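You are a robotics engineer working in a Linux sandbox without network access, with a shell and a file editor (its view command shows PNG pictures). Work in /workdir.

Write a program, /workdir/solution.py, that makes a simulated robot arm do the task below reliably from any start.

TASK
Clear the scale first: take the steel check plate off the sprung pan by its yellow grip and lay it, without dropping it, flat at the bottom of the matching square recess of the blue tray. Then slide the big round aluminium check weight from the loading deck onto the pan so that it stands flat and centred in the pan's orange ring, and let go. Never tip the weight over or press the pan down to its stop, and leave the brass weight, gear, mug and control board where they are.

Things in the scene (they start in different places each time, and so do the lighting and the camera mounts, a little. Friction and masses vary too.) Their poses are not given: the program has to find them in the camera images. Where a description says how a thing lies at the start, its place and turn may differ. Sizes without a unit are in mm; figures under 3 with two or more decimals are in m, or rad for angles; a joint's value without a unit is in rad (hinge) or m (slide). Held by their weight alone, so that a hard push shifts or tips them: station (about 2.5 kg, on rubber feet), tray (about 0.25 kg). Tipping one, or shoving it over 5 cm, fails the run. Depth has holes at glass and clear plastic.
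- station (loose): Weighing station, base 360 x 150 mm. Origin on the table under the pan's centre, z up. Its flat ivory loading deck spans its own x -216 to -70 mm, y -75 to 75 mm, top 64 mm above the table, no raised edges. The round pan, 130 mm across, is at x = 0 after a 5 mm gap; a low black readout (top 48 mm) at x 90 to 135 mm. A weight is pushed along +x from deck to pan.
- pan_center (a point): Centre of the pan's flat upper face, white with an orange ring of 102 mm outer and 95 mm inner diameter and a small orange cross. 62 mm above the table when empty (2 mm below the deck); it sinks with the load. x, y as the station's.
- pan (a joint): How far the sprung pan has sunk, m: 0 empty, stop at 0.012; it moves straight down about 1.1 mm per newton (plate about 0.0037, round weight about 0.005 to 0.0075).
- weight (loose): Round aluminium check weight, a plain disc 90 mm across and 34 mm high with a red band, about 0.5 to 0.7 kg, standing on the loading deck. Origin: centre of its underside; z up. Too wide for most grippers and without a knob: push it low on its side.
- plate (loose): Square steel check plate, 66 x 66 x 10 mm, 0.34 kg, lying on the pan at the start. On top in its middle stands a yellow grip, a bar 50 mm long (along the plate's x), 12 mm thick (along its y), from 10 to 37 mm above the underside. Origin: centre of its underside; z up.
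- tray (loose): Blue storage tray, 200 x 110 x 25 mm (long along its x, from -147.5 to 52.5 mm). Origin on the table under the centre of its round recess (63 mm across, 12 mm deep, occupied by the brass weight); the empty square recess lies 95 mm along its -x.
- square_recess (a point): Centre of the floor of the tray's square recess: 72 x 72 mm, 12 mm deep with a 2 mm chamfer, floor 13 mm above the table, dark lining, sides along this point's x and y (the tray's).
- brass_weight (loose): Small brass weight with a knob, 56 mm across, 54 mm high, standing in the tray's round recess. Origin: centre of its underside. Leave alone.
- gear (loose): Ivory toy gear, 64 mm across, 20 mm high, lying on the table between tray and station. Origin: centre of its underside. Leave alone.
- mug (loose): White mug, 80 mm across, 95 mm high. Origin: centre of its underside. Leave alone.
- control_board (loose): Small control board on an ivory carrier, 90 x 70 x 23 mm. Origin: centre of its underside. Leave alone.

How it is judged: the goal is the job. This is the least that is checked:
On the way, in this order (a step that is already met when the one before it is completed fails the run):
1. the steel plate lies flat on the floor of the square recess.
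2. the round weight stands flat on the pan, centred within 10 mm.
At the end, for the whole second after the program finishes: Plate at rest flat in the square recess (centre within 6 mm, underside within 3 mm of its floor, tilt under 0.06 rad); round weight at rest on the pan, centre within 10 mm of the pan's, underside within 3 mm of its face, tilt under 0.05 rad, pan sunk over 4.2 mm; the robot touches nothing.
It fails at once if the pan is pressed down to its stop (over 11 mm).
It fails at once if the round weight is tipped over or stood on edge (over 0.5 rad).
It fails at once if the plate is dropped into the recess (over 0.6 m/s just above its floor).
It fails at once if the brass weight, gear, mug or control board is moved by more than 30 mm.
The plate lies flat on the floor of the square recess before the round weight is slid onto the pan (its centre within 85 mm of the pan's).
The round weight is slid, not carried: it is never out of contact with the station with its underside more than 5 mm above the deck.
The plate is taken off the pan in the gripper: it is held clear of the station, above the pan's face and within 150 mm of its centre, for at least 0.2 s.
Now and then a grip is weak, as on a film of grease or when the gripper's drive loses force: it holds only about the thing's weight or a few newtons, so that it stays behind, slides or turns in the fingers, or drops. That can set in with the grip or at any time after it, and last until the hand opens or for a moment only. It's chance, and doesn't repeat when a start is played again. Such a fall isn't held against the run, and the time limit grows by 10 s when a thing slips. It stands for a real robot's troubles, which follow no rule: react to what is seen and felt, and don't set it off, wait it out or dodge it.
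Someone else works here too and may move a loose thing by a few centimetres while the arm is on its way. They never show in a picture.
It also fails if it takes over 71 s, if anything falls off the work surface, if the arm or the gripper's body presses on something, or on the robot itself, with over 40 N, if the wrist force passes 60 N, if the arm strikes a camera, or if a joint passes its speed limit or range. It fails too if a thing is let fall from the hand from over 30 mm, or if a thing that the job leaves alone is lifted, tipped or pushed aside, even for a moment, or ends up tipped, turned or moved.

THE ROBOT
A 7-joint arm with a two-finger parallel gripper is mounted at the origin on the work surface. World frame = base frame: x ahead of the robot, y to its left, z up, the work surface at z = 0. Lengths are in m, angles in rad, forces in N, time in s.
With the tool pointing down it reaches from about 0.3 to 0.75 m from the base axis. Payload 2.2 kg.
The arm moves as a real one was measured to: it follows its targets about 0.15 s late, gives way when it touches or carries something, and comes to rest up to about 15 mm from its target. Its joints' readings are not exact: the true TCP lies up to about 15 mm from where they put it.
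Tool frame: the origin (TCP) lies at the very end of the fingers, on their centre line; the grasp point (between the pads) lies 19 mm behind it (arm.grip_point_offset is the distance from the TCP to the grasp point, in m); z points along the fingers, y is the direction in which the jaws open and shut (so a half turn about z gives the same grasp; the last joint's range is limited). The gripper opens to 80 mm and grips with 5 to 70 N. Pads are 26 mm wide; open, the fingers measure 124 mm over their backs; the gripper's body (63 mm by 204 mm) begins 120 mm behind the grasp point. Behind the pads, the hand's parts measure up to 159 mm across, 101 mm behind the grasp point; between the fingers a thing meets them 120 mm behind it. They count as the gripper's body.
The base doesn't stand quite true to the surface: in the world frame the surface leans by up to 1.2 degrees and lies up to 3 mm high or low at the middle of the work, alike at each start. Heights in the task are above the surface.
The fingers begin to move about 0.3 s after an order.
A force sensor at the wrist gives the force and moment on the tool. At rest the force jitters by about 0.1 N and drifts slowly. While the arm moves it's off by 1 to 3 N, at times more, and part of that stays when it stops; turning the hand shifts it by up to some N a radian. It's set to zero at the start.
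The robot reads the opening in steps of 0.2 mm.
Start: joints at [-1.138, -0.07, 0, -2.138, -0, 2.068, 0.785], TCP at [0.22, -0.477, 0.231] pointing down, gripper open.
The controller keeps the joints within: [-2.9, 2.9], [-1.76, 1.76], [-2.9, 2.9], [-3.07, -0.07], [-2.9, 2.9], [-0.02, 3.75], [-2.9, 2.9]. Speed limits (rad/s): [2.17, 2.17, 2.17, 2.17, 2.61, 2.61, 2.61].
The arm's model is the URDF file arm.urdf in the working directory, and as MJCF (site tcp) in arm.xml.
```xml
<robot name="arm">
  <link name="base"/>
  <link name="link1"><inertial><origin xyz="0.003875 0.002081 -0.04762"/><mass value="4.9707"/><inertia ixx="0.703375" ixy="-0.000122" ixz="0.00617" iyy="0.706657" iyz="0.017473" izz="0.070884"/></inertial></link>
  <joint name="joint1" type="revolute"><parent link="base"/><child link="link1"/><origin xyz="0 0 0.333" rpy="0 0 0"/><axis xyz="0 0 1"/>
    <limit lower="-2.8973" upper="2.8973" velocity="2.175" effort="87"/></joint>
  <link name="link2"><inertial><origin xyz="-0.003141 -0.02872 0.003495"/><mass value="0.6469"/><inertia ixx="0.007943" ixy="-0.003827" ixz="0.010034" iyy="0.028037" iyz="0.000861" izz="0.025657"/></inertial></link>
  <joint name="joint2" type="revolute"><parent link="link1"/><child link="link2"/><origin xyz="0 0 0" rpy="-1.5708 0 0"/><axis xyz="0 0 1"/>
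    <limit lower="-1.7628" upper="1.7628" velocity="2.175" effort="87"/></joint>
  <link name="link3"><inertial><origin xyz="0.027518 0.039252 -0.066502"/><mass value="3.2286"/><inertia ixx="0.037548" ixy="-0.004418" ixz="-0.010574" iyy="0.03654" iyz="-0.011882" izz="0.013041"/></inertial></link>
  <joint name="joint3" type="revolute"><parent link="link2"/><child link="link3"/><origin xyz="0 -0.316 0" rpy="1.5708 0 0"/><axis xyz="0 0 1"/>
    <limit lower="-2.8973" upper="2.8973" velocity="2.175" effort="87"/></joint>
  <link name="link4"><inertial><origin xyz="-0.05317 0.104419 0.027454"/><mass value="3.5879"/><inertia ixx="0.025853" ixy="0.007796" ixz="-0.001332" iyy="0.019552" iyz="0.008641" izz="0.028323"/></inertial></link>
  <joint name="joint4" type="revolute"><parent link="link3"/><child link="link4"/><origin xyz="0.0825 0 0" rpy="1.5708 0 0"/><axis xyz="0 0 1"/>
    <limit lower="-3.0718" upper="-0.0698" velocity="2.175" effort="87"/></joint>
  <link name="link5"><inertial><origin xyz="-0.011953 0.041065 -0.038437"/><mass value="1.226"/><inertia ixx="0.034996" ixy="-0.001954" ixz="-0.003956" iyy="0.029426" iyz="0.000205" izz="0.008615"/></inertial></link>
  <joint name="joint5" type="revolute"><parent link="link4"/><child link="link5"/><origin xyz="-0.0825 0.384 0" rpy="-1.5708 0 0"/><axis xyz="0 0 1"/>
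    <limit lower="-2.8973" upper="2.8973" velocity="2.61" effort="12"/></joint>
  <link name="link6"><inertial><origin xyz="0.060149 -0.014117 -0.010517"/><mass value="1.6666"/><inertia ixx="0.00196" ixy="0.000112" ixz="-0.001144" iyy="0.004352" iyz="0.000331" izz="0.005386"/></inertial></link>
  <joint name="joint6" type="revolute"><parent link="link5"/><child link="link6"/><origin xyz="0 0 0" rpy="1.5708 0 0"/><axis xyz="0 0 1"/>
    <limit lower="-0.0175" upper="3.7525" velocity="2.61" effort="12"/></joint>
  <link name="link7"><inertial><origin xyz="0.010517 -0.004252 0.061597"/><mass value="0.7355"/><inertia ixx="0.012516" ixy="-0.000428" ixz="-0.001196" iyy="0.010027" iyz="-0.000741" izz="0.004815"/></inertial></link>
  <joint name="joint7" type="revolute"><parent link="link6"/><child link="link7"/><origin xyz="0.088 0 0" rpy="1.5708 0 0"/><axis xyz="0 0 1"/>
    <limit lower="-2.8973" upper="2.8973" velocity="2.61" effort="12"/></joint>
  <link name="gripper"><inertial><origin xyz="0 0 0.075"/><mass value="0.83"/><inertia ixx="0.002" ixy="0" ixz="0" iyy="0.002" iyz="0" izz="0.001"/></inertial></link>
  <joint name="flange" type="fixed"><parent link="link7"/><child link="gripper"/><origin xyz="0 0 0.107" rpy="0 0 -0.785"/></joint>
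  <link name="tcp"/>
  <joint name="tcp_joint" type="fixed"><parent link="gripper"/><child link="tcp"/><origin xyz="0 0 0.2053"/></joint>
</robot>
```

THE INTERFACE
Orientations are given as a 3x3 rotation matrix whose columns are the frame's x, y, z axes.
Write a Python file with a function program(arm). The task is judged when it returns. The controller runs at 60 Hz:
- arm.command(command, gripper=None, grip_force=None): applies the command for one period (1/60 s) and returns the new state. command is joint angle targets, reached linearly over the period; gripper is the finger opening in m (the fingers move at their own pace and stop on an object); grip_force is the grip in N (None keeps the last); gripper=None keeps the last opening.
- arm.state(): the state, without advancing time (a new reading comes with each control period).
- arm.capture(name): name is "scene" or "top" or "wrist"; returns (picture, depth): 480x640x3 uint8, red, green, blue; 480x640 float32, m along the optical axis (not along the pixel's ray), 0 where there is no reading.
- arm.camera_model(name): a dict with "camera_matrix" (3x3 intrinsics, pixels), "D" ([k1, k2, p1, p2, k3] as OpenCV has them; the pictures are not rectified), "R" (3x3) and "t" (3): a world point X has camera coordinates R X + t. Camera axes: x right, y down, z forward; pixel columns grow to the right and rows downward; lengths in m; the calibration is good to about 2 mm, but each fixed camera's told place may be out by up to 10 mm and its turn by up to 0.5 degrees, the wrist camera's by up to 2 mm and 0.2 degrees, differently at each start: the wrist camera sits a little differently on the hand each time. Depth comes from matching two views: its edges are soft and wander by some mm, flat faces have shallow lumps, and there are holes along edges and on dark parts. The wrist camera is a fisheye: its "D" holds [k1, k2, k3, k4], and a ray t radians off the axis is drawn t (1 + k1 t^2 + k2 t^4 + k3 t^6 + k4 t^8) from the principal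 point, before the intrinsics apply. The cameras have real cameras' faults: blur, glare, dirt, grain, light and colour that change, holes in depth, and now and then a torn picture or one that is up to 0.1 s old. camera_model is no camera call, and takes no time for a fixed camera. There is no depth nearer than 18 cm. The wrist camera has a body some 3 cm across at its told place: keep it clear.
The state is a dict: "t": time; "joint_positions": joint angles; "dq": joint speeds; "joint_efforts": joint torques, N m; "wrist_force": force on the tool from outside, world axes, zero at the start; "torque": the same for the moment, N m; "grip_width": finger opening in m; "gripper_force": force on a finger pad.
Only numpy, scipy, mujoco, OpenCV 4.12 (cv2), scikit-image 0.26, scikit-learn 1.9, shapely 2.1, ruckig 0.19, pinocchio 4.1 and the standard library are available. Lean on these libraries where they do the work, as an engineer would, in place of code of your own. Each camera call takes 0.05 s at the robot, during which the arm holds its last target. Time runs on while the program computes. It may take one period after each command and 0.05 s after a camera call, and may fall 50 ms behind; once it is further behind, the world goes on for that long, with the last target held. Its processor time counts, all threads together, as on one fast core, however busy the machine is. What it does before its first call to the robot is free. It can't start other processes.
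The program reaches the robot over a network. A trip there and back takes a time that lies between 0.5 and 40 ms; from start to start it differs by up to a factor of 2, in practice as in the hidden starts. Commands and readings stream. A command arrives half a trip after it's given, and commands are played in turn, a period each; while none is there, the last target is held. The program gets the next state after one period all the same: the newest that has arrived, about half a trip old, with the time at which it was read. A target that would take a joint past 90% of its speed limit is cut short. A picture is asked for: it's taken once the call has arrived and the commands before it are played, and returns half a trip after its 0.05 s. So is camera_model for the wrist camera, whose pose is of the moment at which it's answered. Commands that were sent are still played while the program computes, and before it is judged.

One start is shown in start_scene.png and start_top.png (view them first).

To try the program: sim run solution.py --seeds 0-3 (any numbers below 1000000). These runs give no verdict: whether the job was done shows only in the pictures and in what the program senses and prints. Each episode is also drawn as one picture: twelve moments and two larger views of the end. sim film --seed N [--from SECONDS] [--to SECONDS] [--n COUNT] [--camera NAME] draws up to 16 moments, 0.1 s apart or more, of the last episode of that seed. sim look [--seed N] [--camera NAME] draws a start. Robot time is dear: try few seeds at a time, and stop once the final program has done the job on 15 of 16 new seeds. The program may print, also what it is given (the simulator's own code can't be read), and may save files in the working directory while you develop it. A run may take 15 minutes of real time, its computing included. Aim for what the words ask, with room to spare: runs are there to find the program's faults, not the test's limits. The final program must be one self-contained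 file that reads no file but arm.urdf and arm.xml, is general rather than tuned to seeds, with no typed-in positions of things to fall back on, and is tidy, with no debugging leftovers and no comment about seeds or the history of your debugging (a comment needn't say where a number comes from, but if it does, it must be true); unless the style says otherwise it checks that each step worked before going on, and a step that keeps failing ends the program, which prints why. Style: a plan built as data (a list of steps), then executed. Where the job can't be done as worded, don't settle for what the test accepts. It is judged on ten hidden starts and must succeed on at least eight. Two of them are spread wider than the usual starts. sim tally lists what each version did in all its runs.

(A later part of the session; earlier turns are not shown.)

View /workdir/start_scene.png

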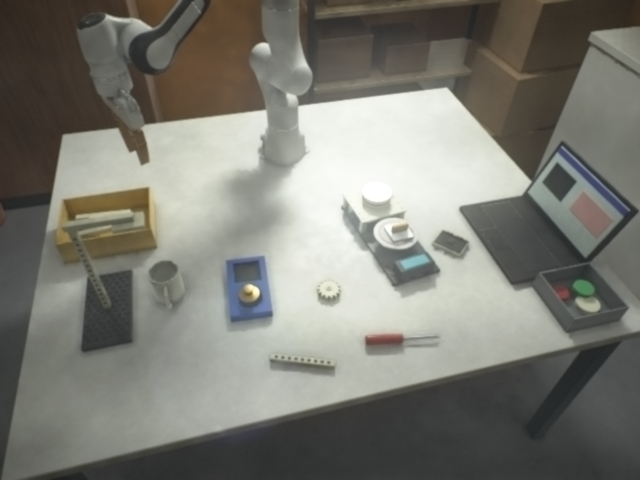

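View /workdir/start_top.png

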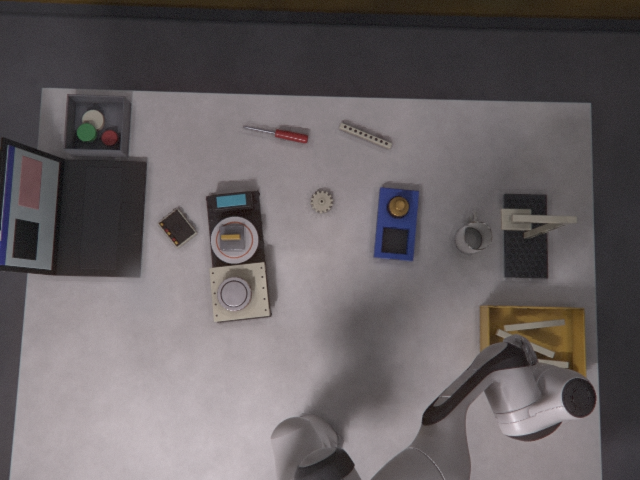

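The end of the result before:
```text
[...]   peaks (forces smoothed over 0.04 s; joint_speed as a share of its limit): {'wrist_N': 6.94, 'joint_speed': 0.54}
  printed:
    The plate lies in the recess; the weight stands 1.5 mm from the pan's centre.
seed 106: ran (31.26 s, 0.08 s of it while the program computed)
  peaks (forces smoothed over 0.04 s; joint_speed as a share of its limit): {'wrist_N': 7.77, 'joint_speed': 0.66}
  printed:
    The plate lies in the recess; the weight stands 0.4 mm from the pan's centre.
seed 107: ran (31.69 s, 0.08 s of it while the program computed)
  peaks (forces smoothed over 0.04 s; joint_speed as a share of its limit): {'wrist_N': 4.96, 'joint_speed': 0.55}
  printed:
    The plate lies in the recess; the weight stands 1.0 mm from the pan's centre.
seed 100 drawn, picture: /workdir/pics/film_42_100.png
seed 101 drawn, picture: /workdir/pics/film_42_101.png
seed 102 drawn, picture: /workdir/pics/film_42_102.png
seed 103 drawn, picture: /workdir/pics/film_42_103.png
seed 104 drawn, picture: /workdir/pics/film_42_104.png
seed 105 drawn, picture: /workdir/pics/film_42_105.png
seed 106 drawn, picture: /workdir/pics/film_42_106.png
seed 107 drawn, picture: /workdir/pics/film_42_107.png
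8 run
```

```bash
cd /workdir; sim run solution.py --seeds 108-115 | tee dev/final2.txt | grep -v ': done'; sim film --seed 101 --from 5.6 --to 7.4 --n 8 --camera wrist; python3 - <<'E'
import cv2,glob,numpy as np
f=[sorted(glob.glob('pics/film_*_%d.png'%s),key=lambda n:int(n.split('_')[1]))[0] for s in range(100,116)]
for k in (0,1):
    ims=[cv2.imread(n)[675:] for n in f[8*k:8*k+8]]
    ims=[np.hstack([i[:,:600],i[80:380,750:1050].repeat(3,0).repeat(3,1)[::2,::2]]) for i in ims]
    cv2.imwrite('dev/end%d.png'%k,np.vstack([np.hstack(ims[i:i+2]) for i in range(0,8,2)]))
E
```

View /workdir/dev/end0.png

View /workdir/dev/end1.png

```text
seed 108: ran (32.64 s, 0.09 s of it while the program computed)
  peaks (forces smoothed over 0.04 s; joint_speed as a share of its limit): {'wrist_N': 5.07, 'joint_speed': 0.56}
  printed:
    The plate lies in the recess; the weight stands 0.5 mm from the pan's centre.
seed 109: ran (33.93 s, 0.09 s of it while the program computed)
  peaks (forces smoothed over 0.04 s; joint_speed as a share of its limit): {'wrist_N': 5.8, 'joint_speed': 0.54}
  printed:
    The plate lies in the recess; the weight stands 0.3 mm from the pan's centre.
seed 110: ran (31.96 s, 0.1 s of it while the program computed)
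  peaks (forces smoothed over 0.04 s; joint_speed as a share of its limit): {'wrist_N': 6.96, 'joint_speed': 0.52}
  printed:
    The plate lies in the recess; the weight stands 0.7 mm from the pan's centre.
seed 111: ran (32.06 s, 0.09 s of it while the program computed)
  peaks (forces smoothed over 0.04 s; joint_speed as a share of its limit): {'wrist_N': 5.18, 'joint_speed': 0.56}
  printed:
    The plate lies in the recess; the weight stands 0.4 mm from the pan's centre.
seed 112: ran (31.87 s)
  peaks (forces smoothed over 0.04 s; joint_speed as a share of its limit): {'wrist_N': 6.19, 'joint_speed': 0.56}
  printed:
    The plate lies in the recess; the weight stands 1.1 mm from the pan's centre.
seed 113: ran (32.81 s)
  peaks (forces smoothed over 0.04 s; joint_speed as a share of its limit): {'wrist_N': 6.05, 'joint_speed': 0.57}
  printed:
    The plate lies in the recess; the weight stands 0.6 mm from the pan's centre.
seed 114: ran (41.98 s)
  peaks (forces smoothed over 0.04 s; joint_speed as a share of its limit): {'wrist_N': 4.3, 'joint_speed': 0.69}
  printed:
      7.9 s  lift plate failed: the plate isn't between the fingers
    The plate lies in the recess; the weight stands 0.4 mm from the pan's centre.
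seed 115: ran (31.04 s, 0.08 s of it while the program computed)
  peaks (forces smoothed over 0.04 s; joint_speed as a share of its limit): {'wrist_N': 5.92, 'joint_speed': 0.65}
  printed:
    The plate lies in the recess; the weight stands 0.5 mm from the pan's centre.
seed 108 drawn, picture: /workdir/pics/film_50_108.png
seed 109 drawn, picture: /workdir/pics/film_50_109.png
seed 110 drawn, picture: /workdir/pics/film_50_110.png
seed 111 drawn, picture: /workdir/pics/film_50_111.png
seed 112 drawn, picture: /workdir/pics/film_50_112.png
seed 113 drawn, picture: /workdir/pics/film_50_113.png
seed 114 drawn, picture: /workdir/pics/film_50_114.png
seed 115 drawn, picture: /workdir/pics/film_50_115.png
8 run
picture: /workdir/pics/part_0_101.png
```

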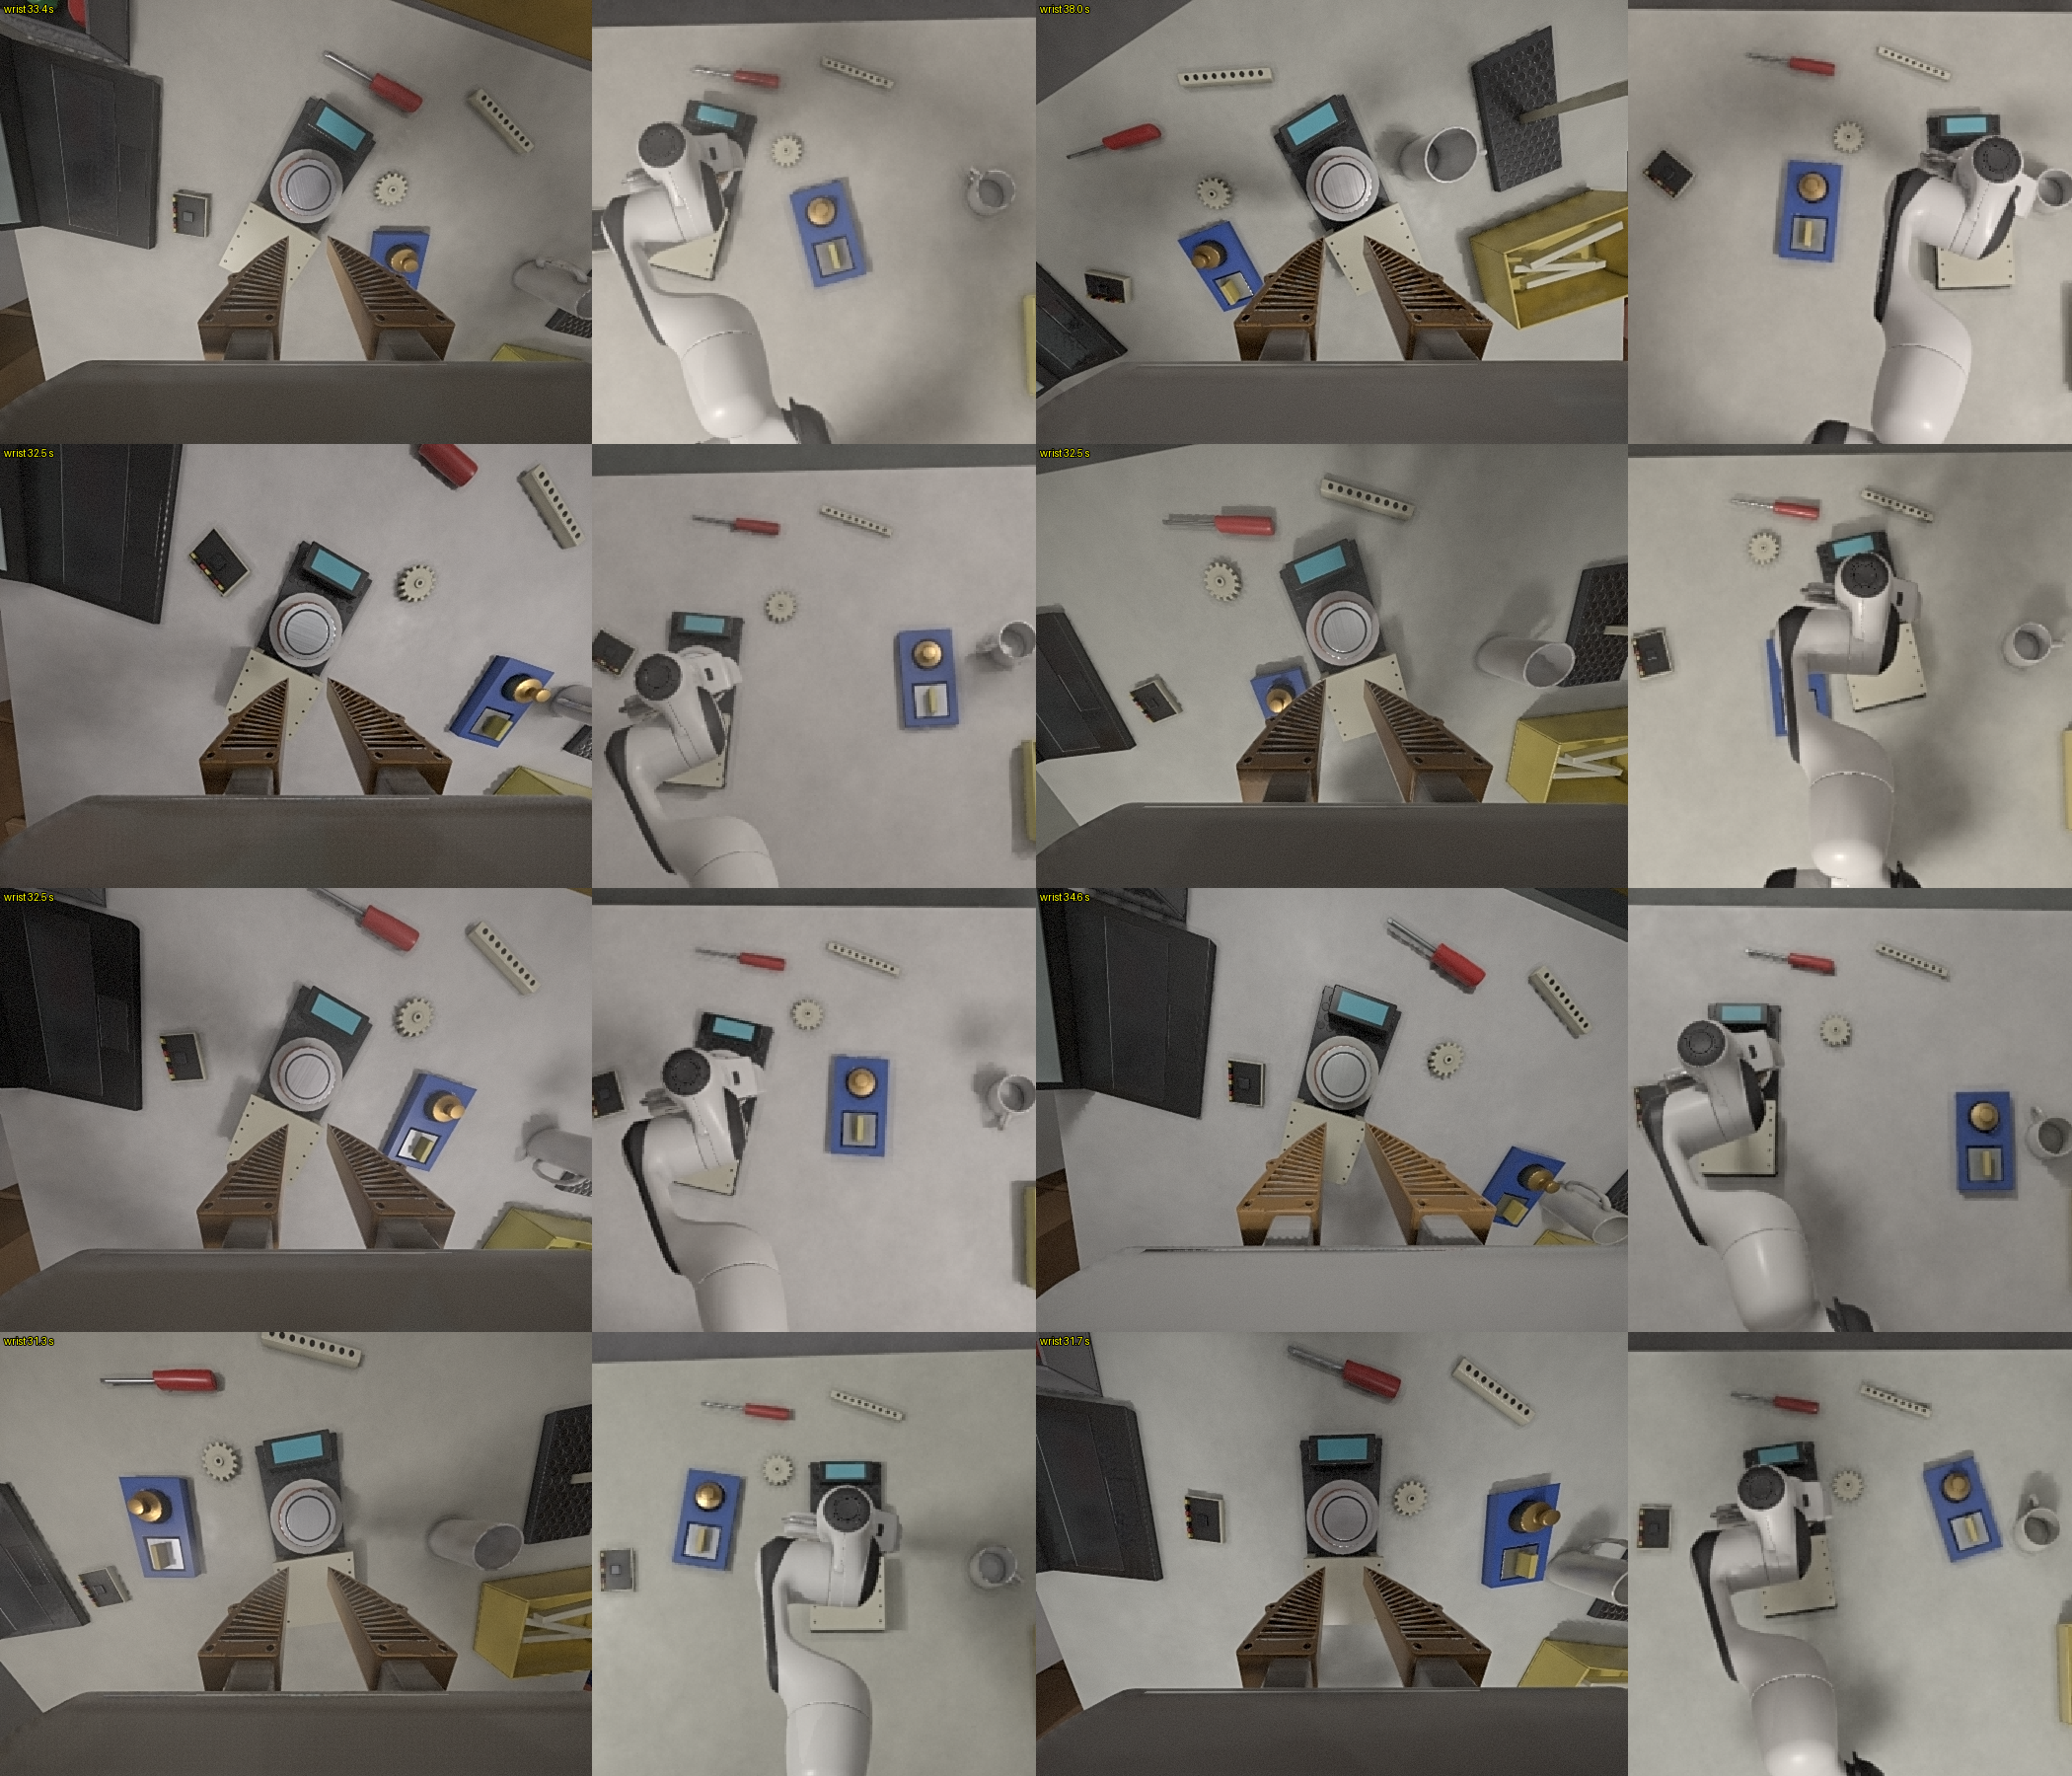

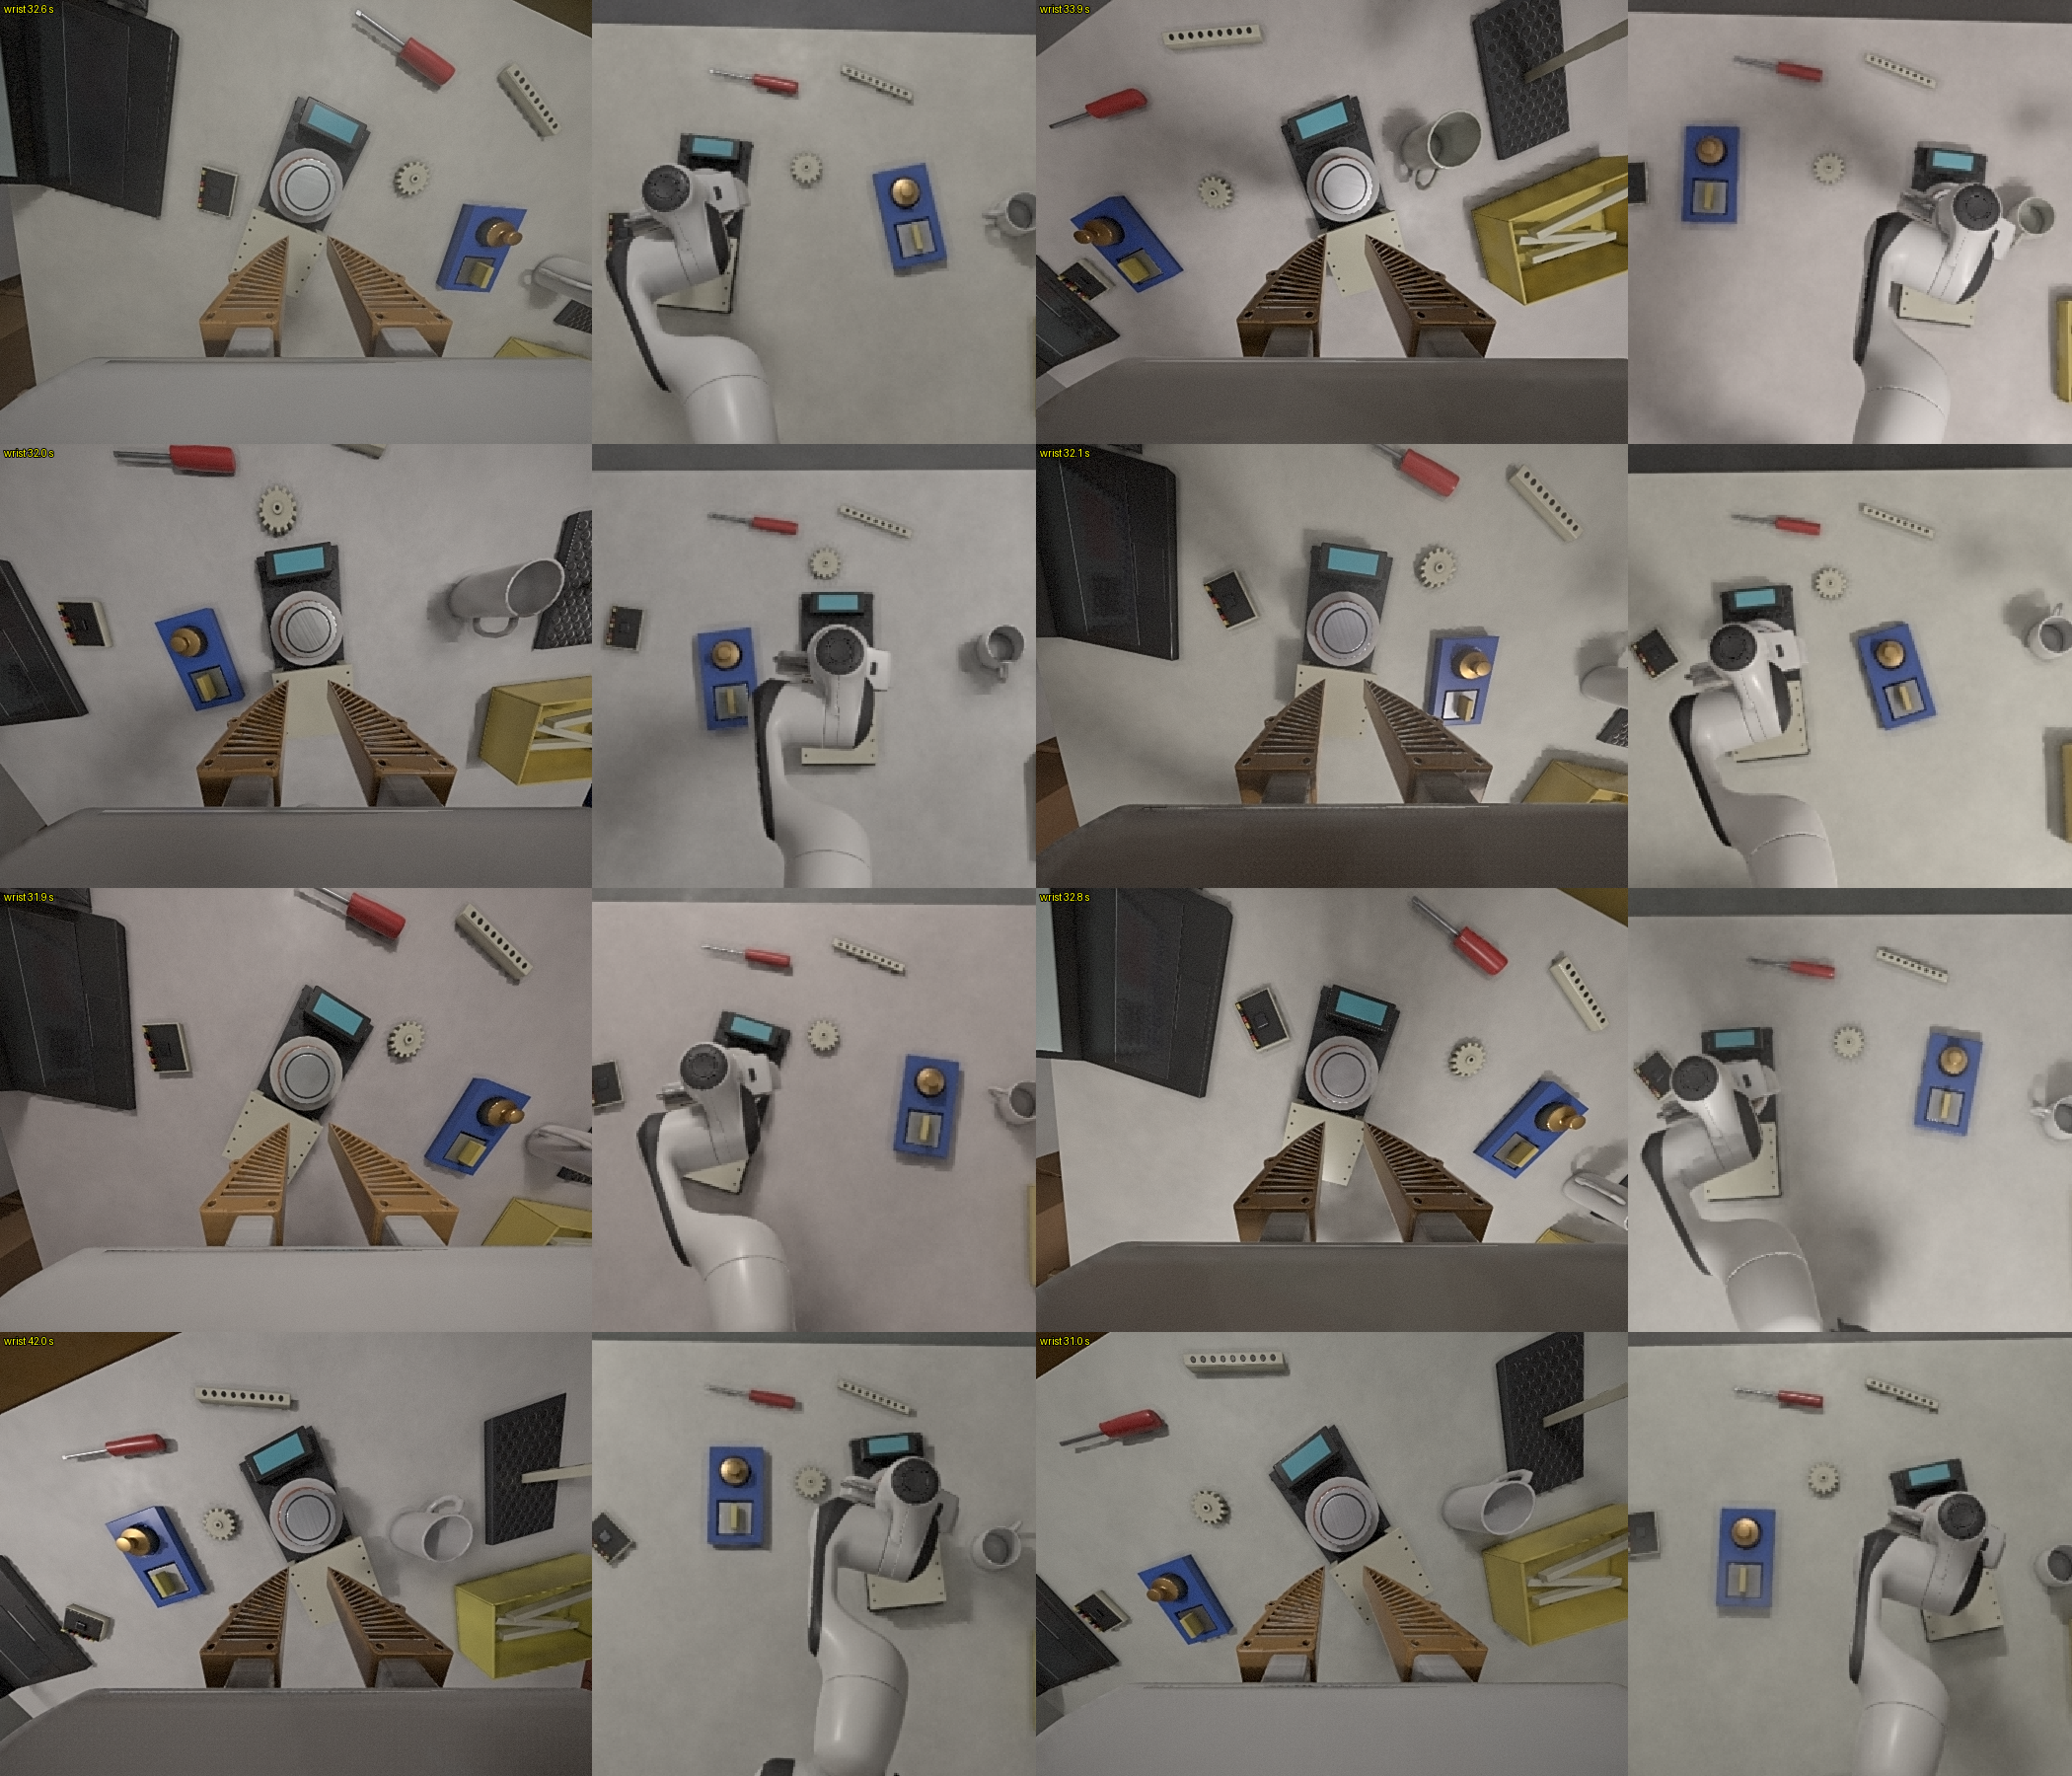

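```bash
cd /workdir; sim film --seed 114 --from 6.8 --to 8.6 --n 8 --camera wrist; sim film --seed 103 --from 11 --to 19 --n 8 --camera wrist; python3 - <<'E'
import cv2,glob,numpy as np
ims=[cv2.imread(glob.glob('pics/part_*_%d.png'%s)[0]) for s in (101,114,103)]
cv2.imwrite('dev/b.png',np.vstack(ims))
E
sim tally; grep -n -i 'seed\|debug\|dev/' solution.py
```

View /workdir/dev/b.png

```text
picture: /workdir/pics/part_1_114.png
picture: /workdir/pics/part_2_103.png
version 1, dev/probe0.py: 6 runs, on seeds 0-5; peak wrist force 0 N, highest fall 0 mm, largest shift of a thing to be left alone 0 mm
version 2, dev/probe1.py: 4 runs, on seeds 0-3; peak wrist force 2 N, highest fall 0 mm, largest shift of a thing to be left alone 0 mm
version 3, dev/traced.py: 2 runs, on seeds 0-1; peak wrist force 5 N, highest fall 0 mm, largest shift of a thing to be left alone 0 mm
version 4, dev/traced.py: 2 runs, on seeds 0-1; peak wrist force 6 N, highest fall 0 mm, largest shift of a thing to be left alone 0 mm
version 5, dev/traced.py: 2 runs, on seeds 0-1; peak wrist force 6 N, highest fall 0 mm, largest shift of a thing to be left alone 0 mm
version 6, dev/burst.py: 2 runs, on seeds 2-3; peak wrist force 6 N, highest fall 0 mm, largest shift of a thing to be left alone 0 mm
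version 7, dev/traced.py: 8 runs, on seeds 4-11; peak wrist force 7 N, highest fall 0 mm, largest shift of a thing to be left alone 0 mm
version 8, dev/injected.py: 4 runs, on seeds 12-15; peak wrist force 8 N, highest fall 35 mm, largest shift of a thing to be left alone 0 mm
version 9, dev/injected.py: 4 runs, on seeds 16-19; peak wrist force 7 N, highest fall 48 mm, largest shift of a thing to be left alone 0 mm
version 10, solution.py as it stands: 16 runs, on seeds 100-115; peak wrist force 8 N, highest fall 0 mm, largest shift of a thing to be left alone 0 mm
```

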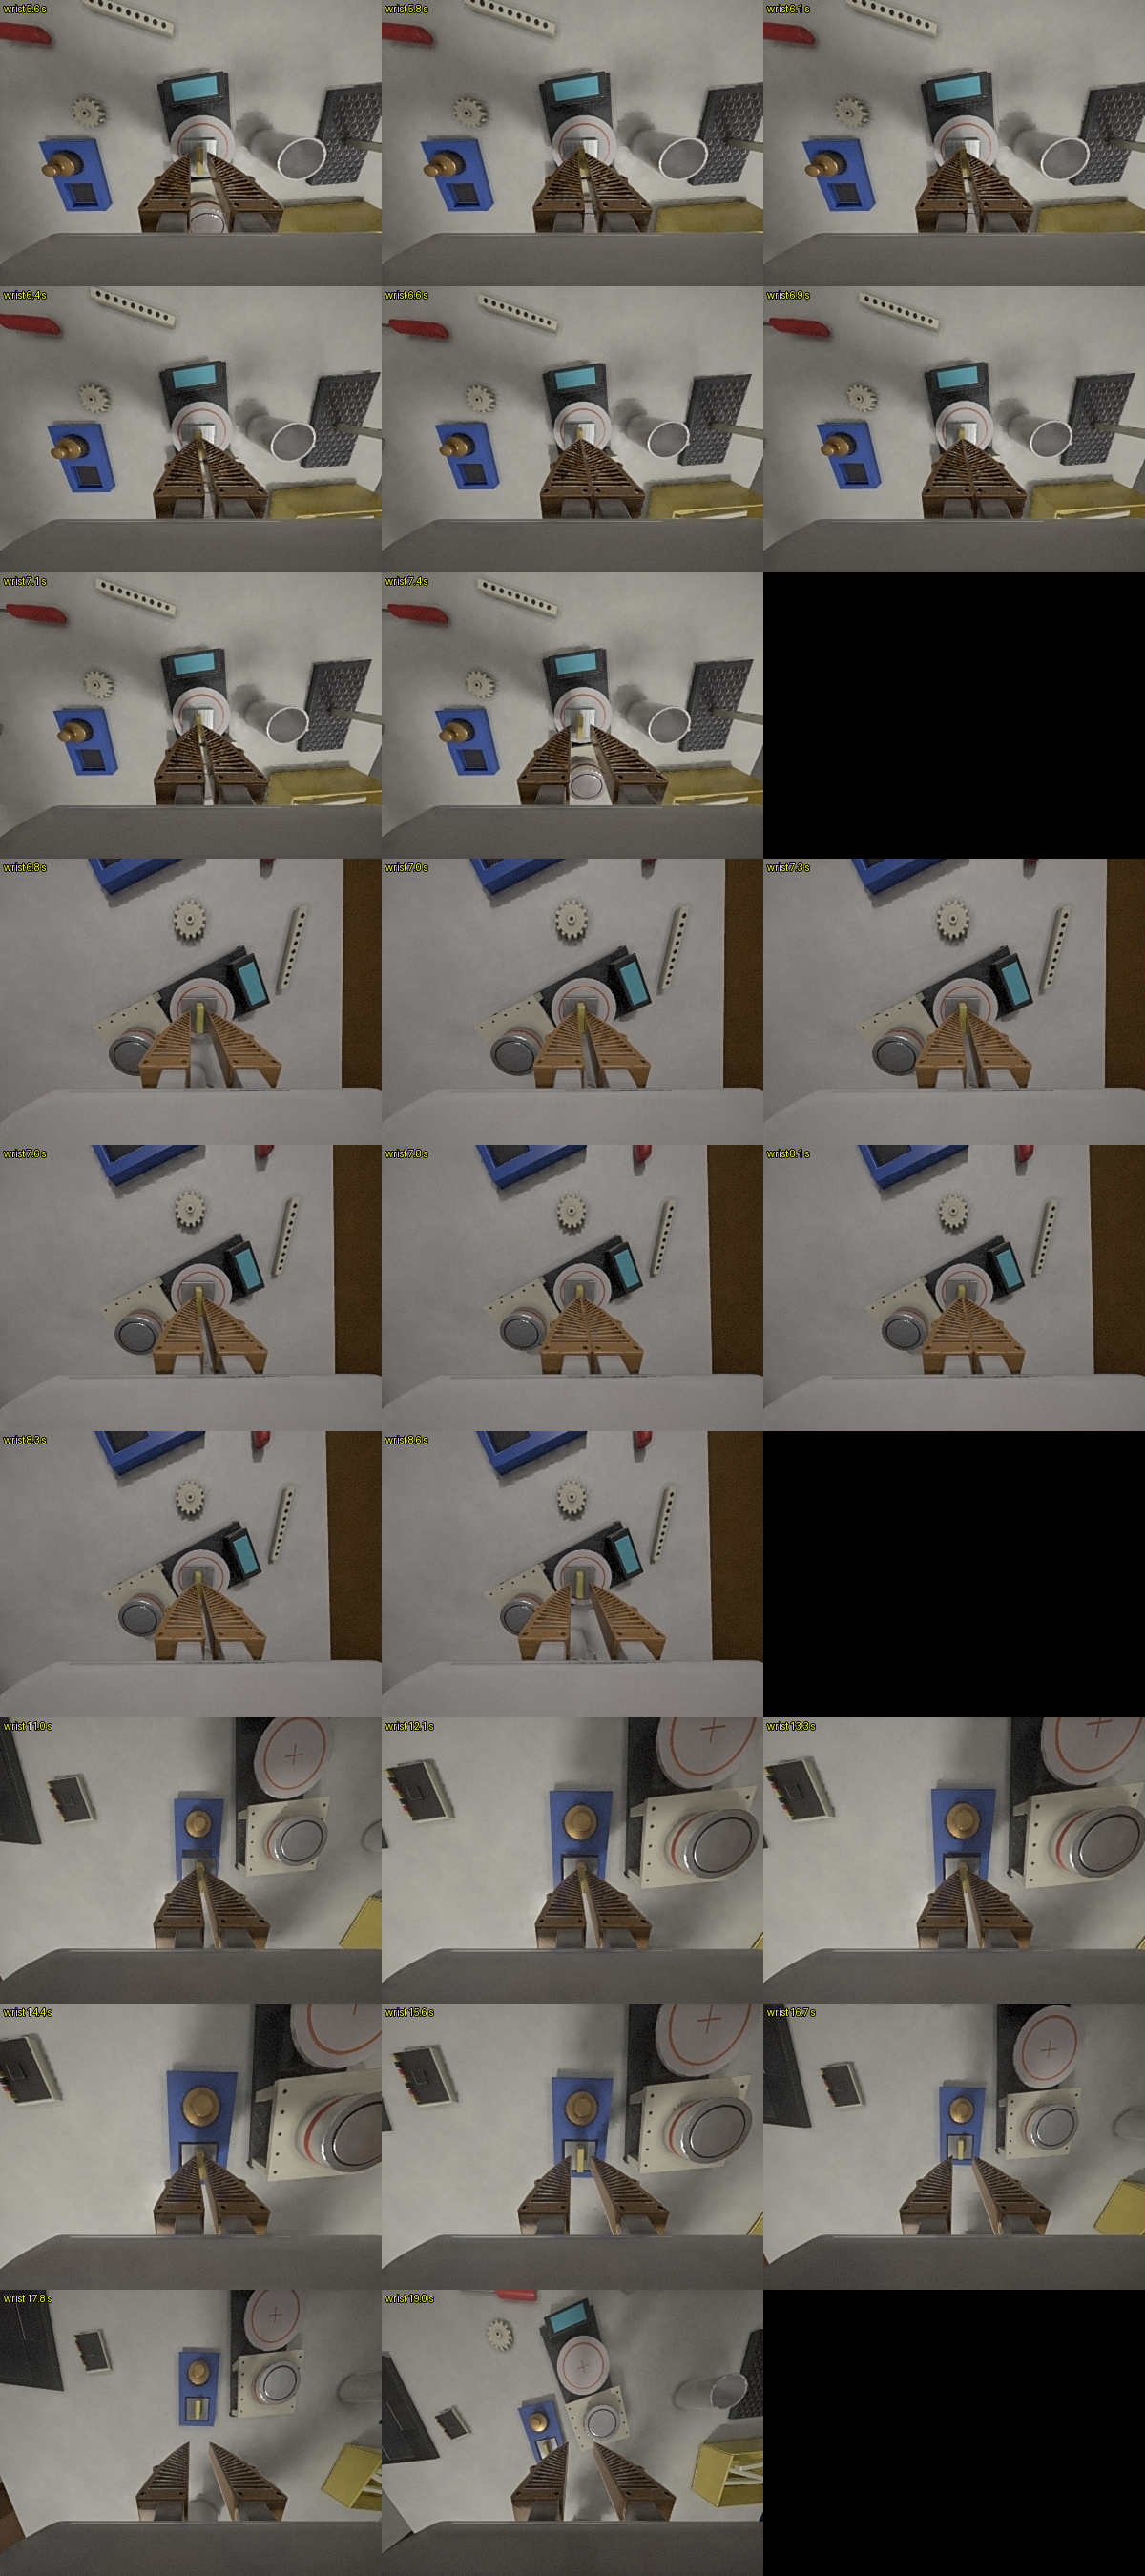

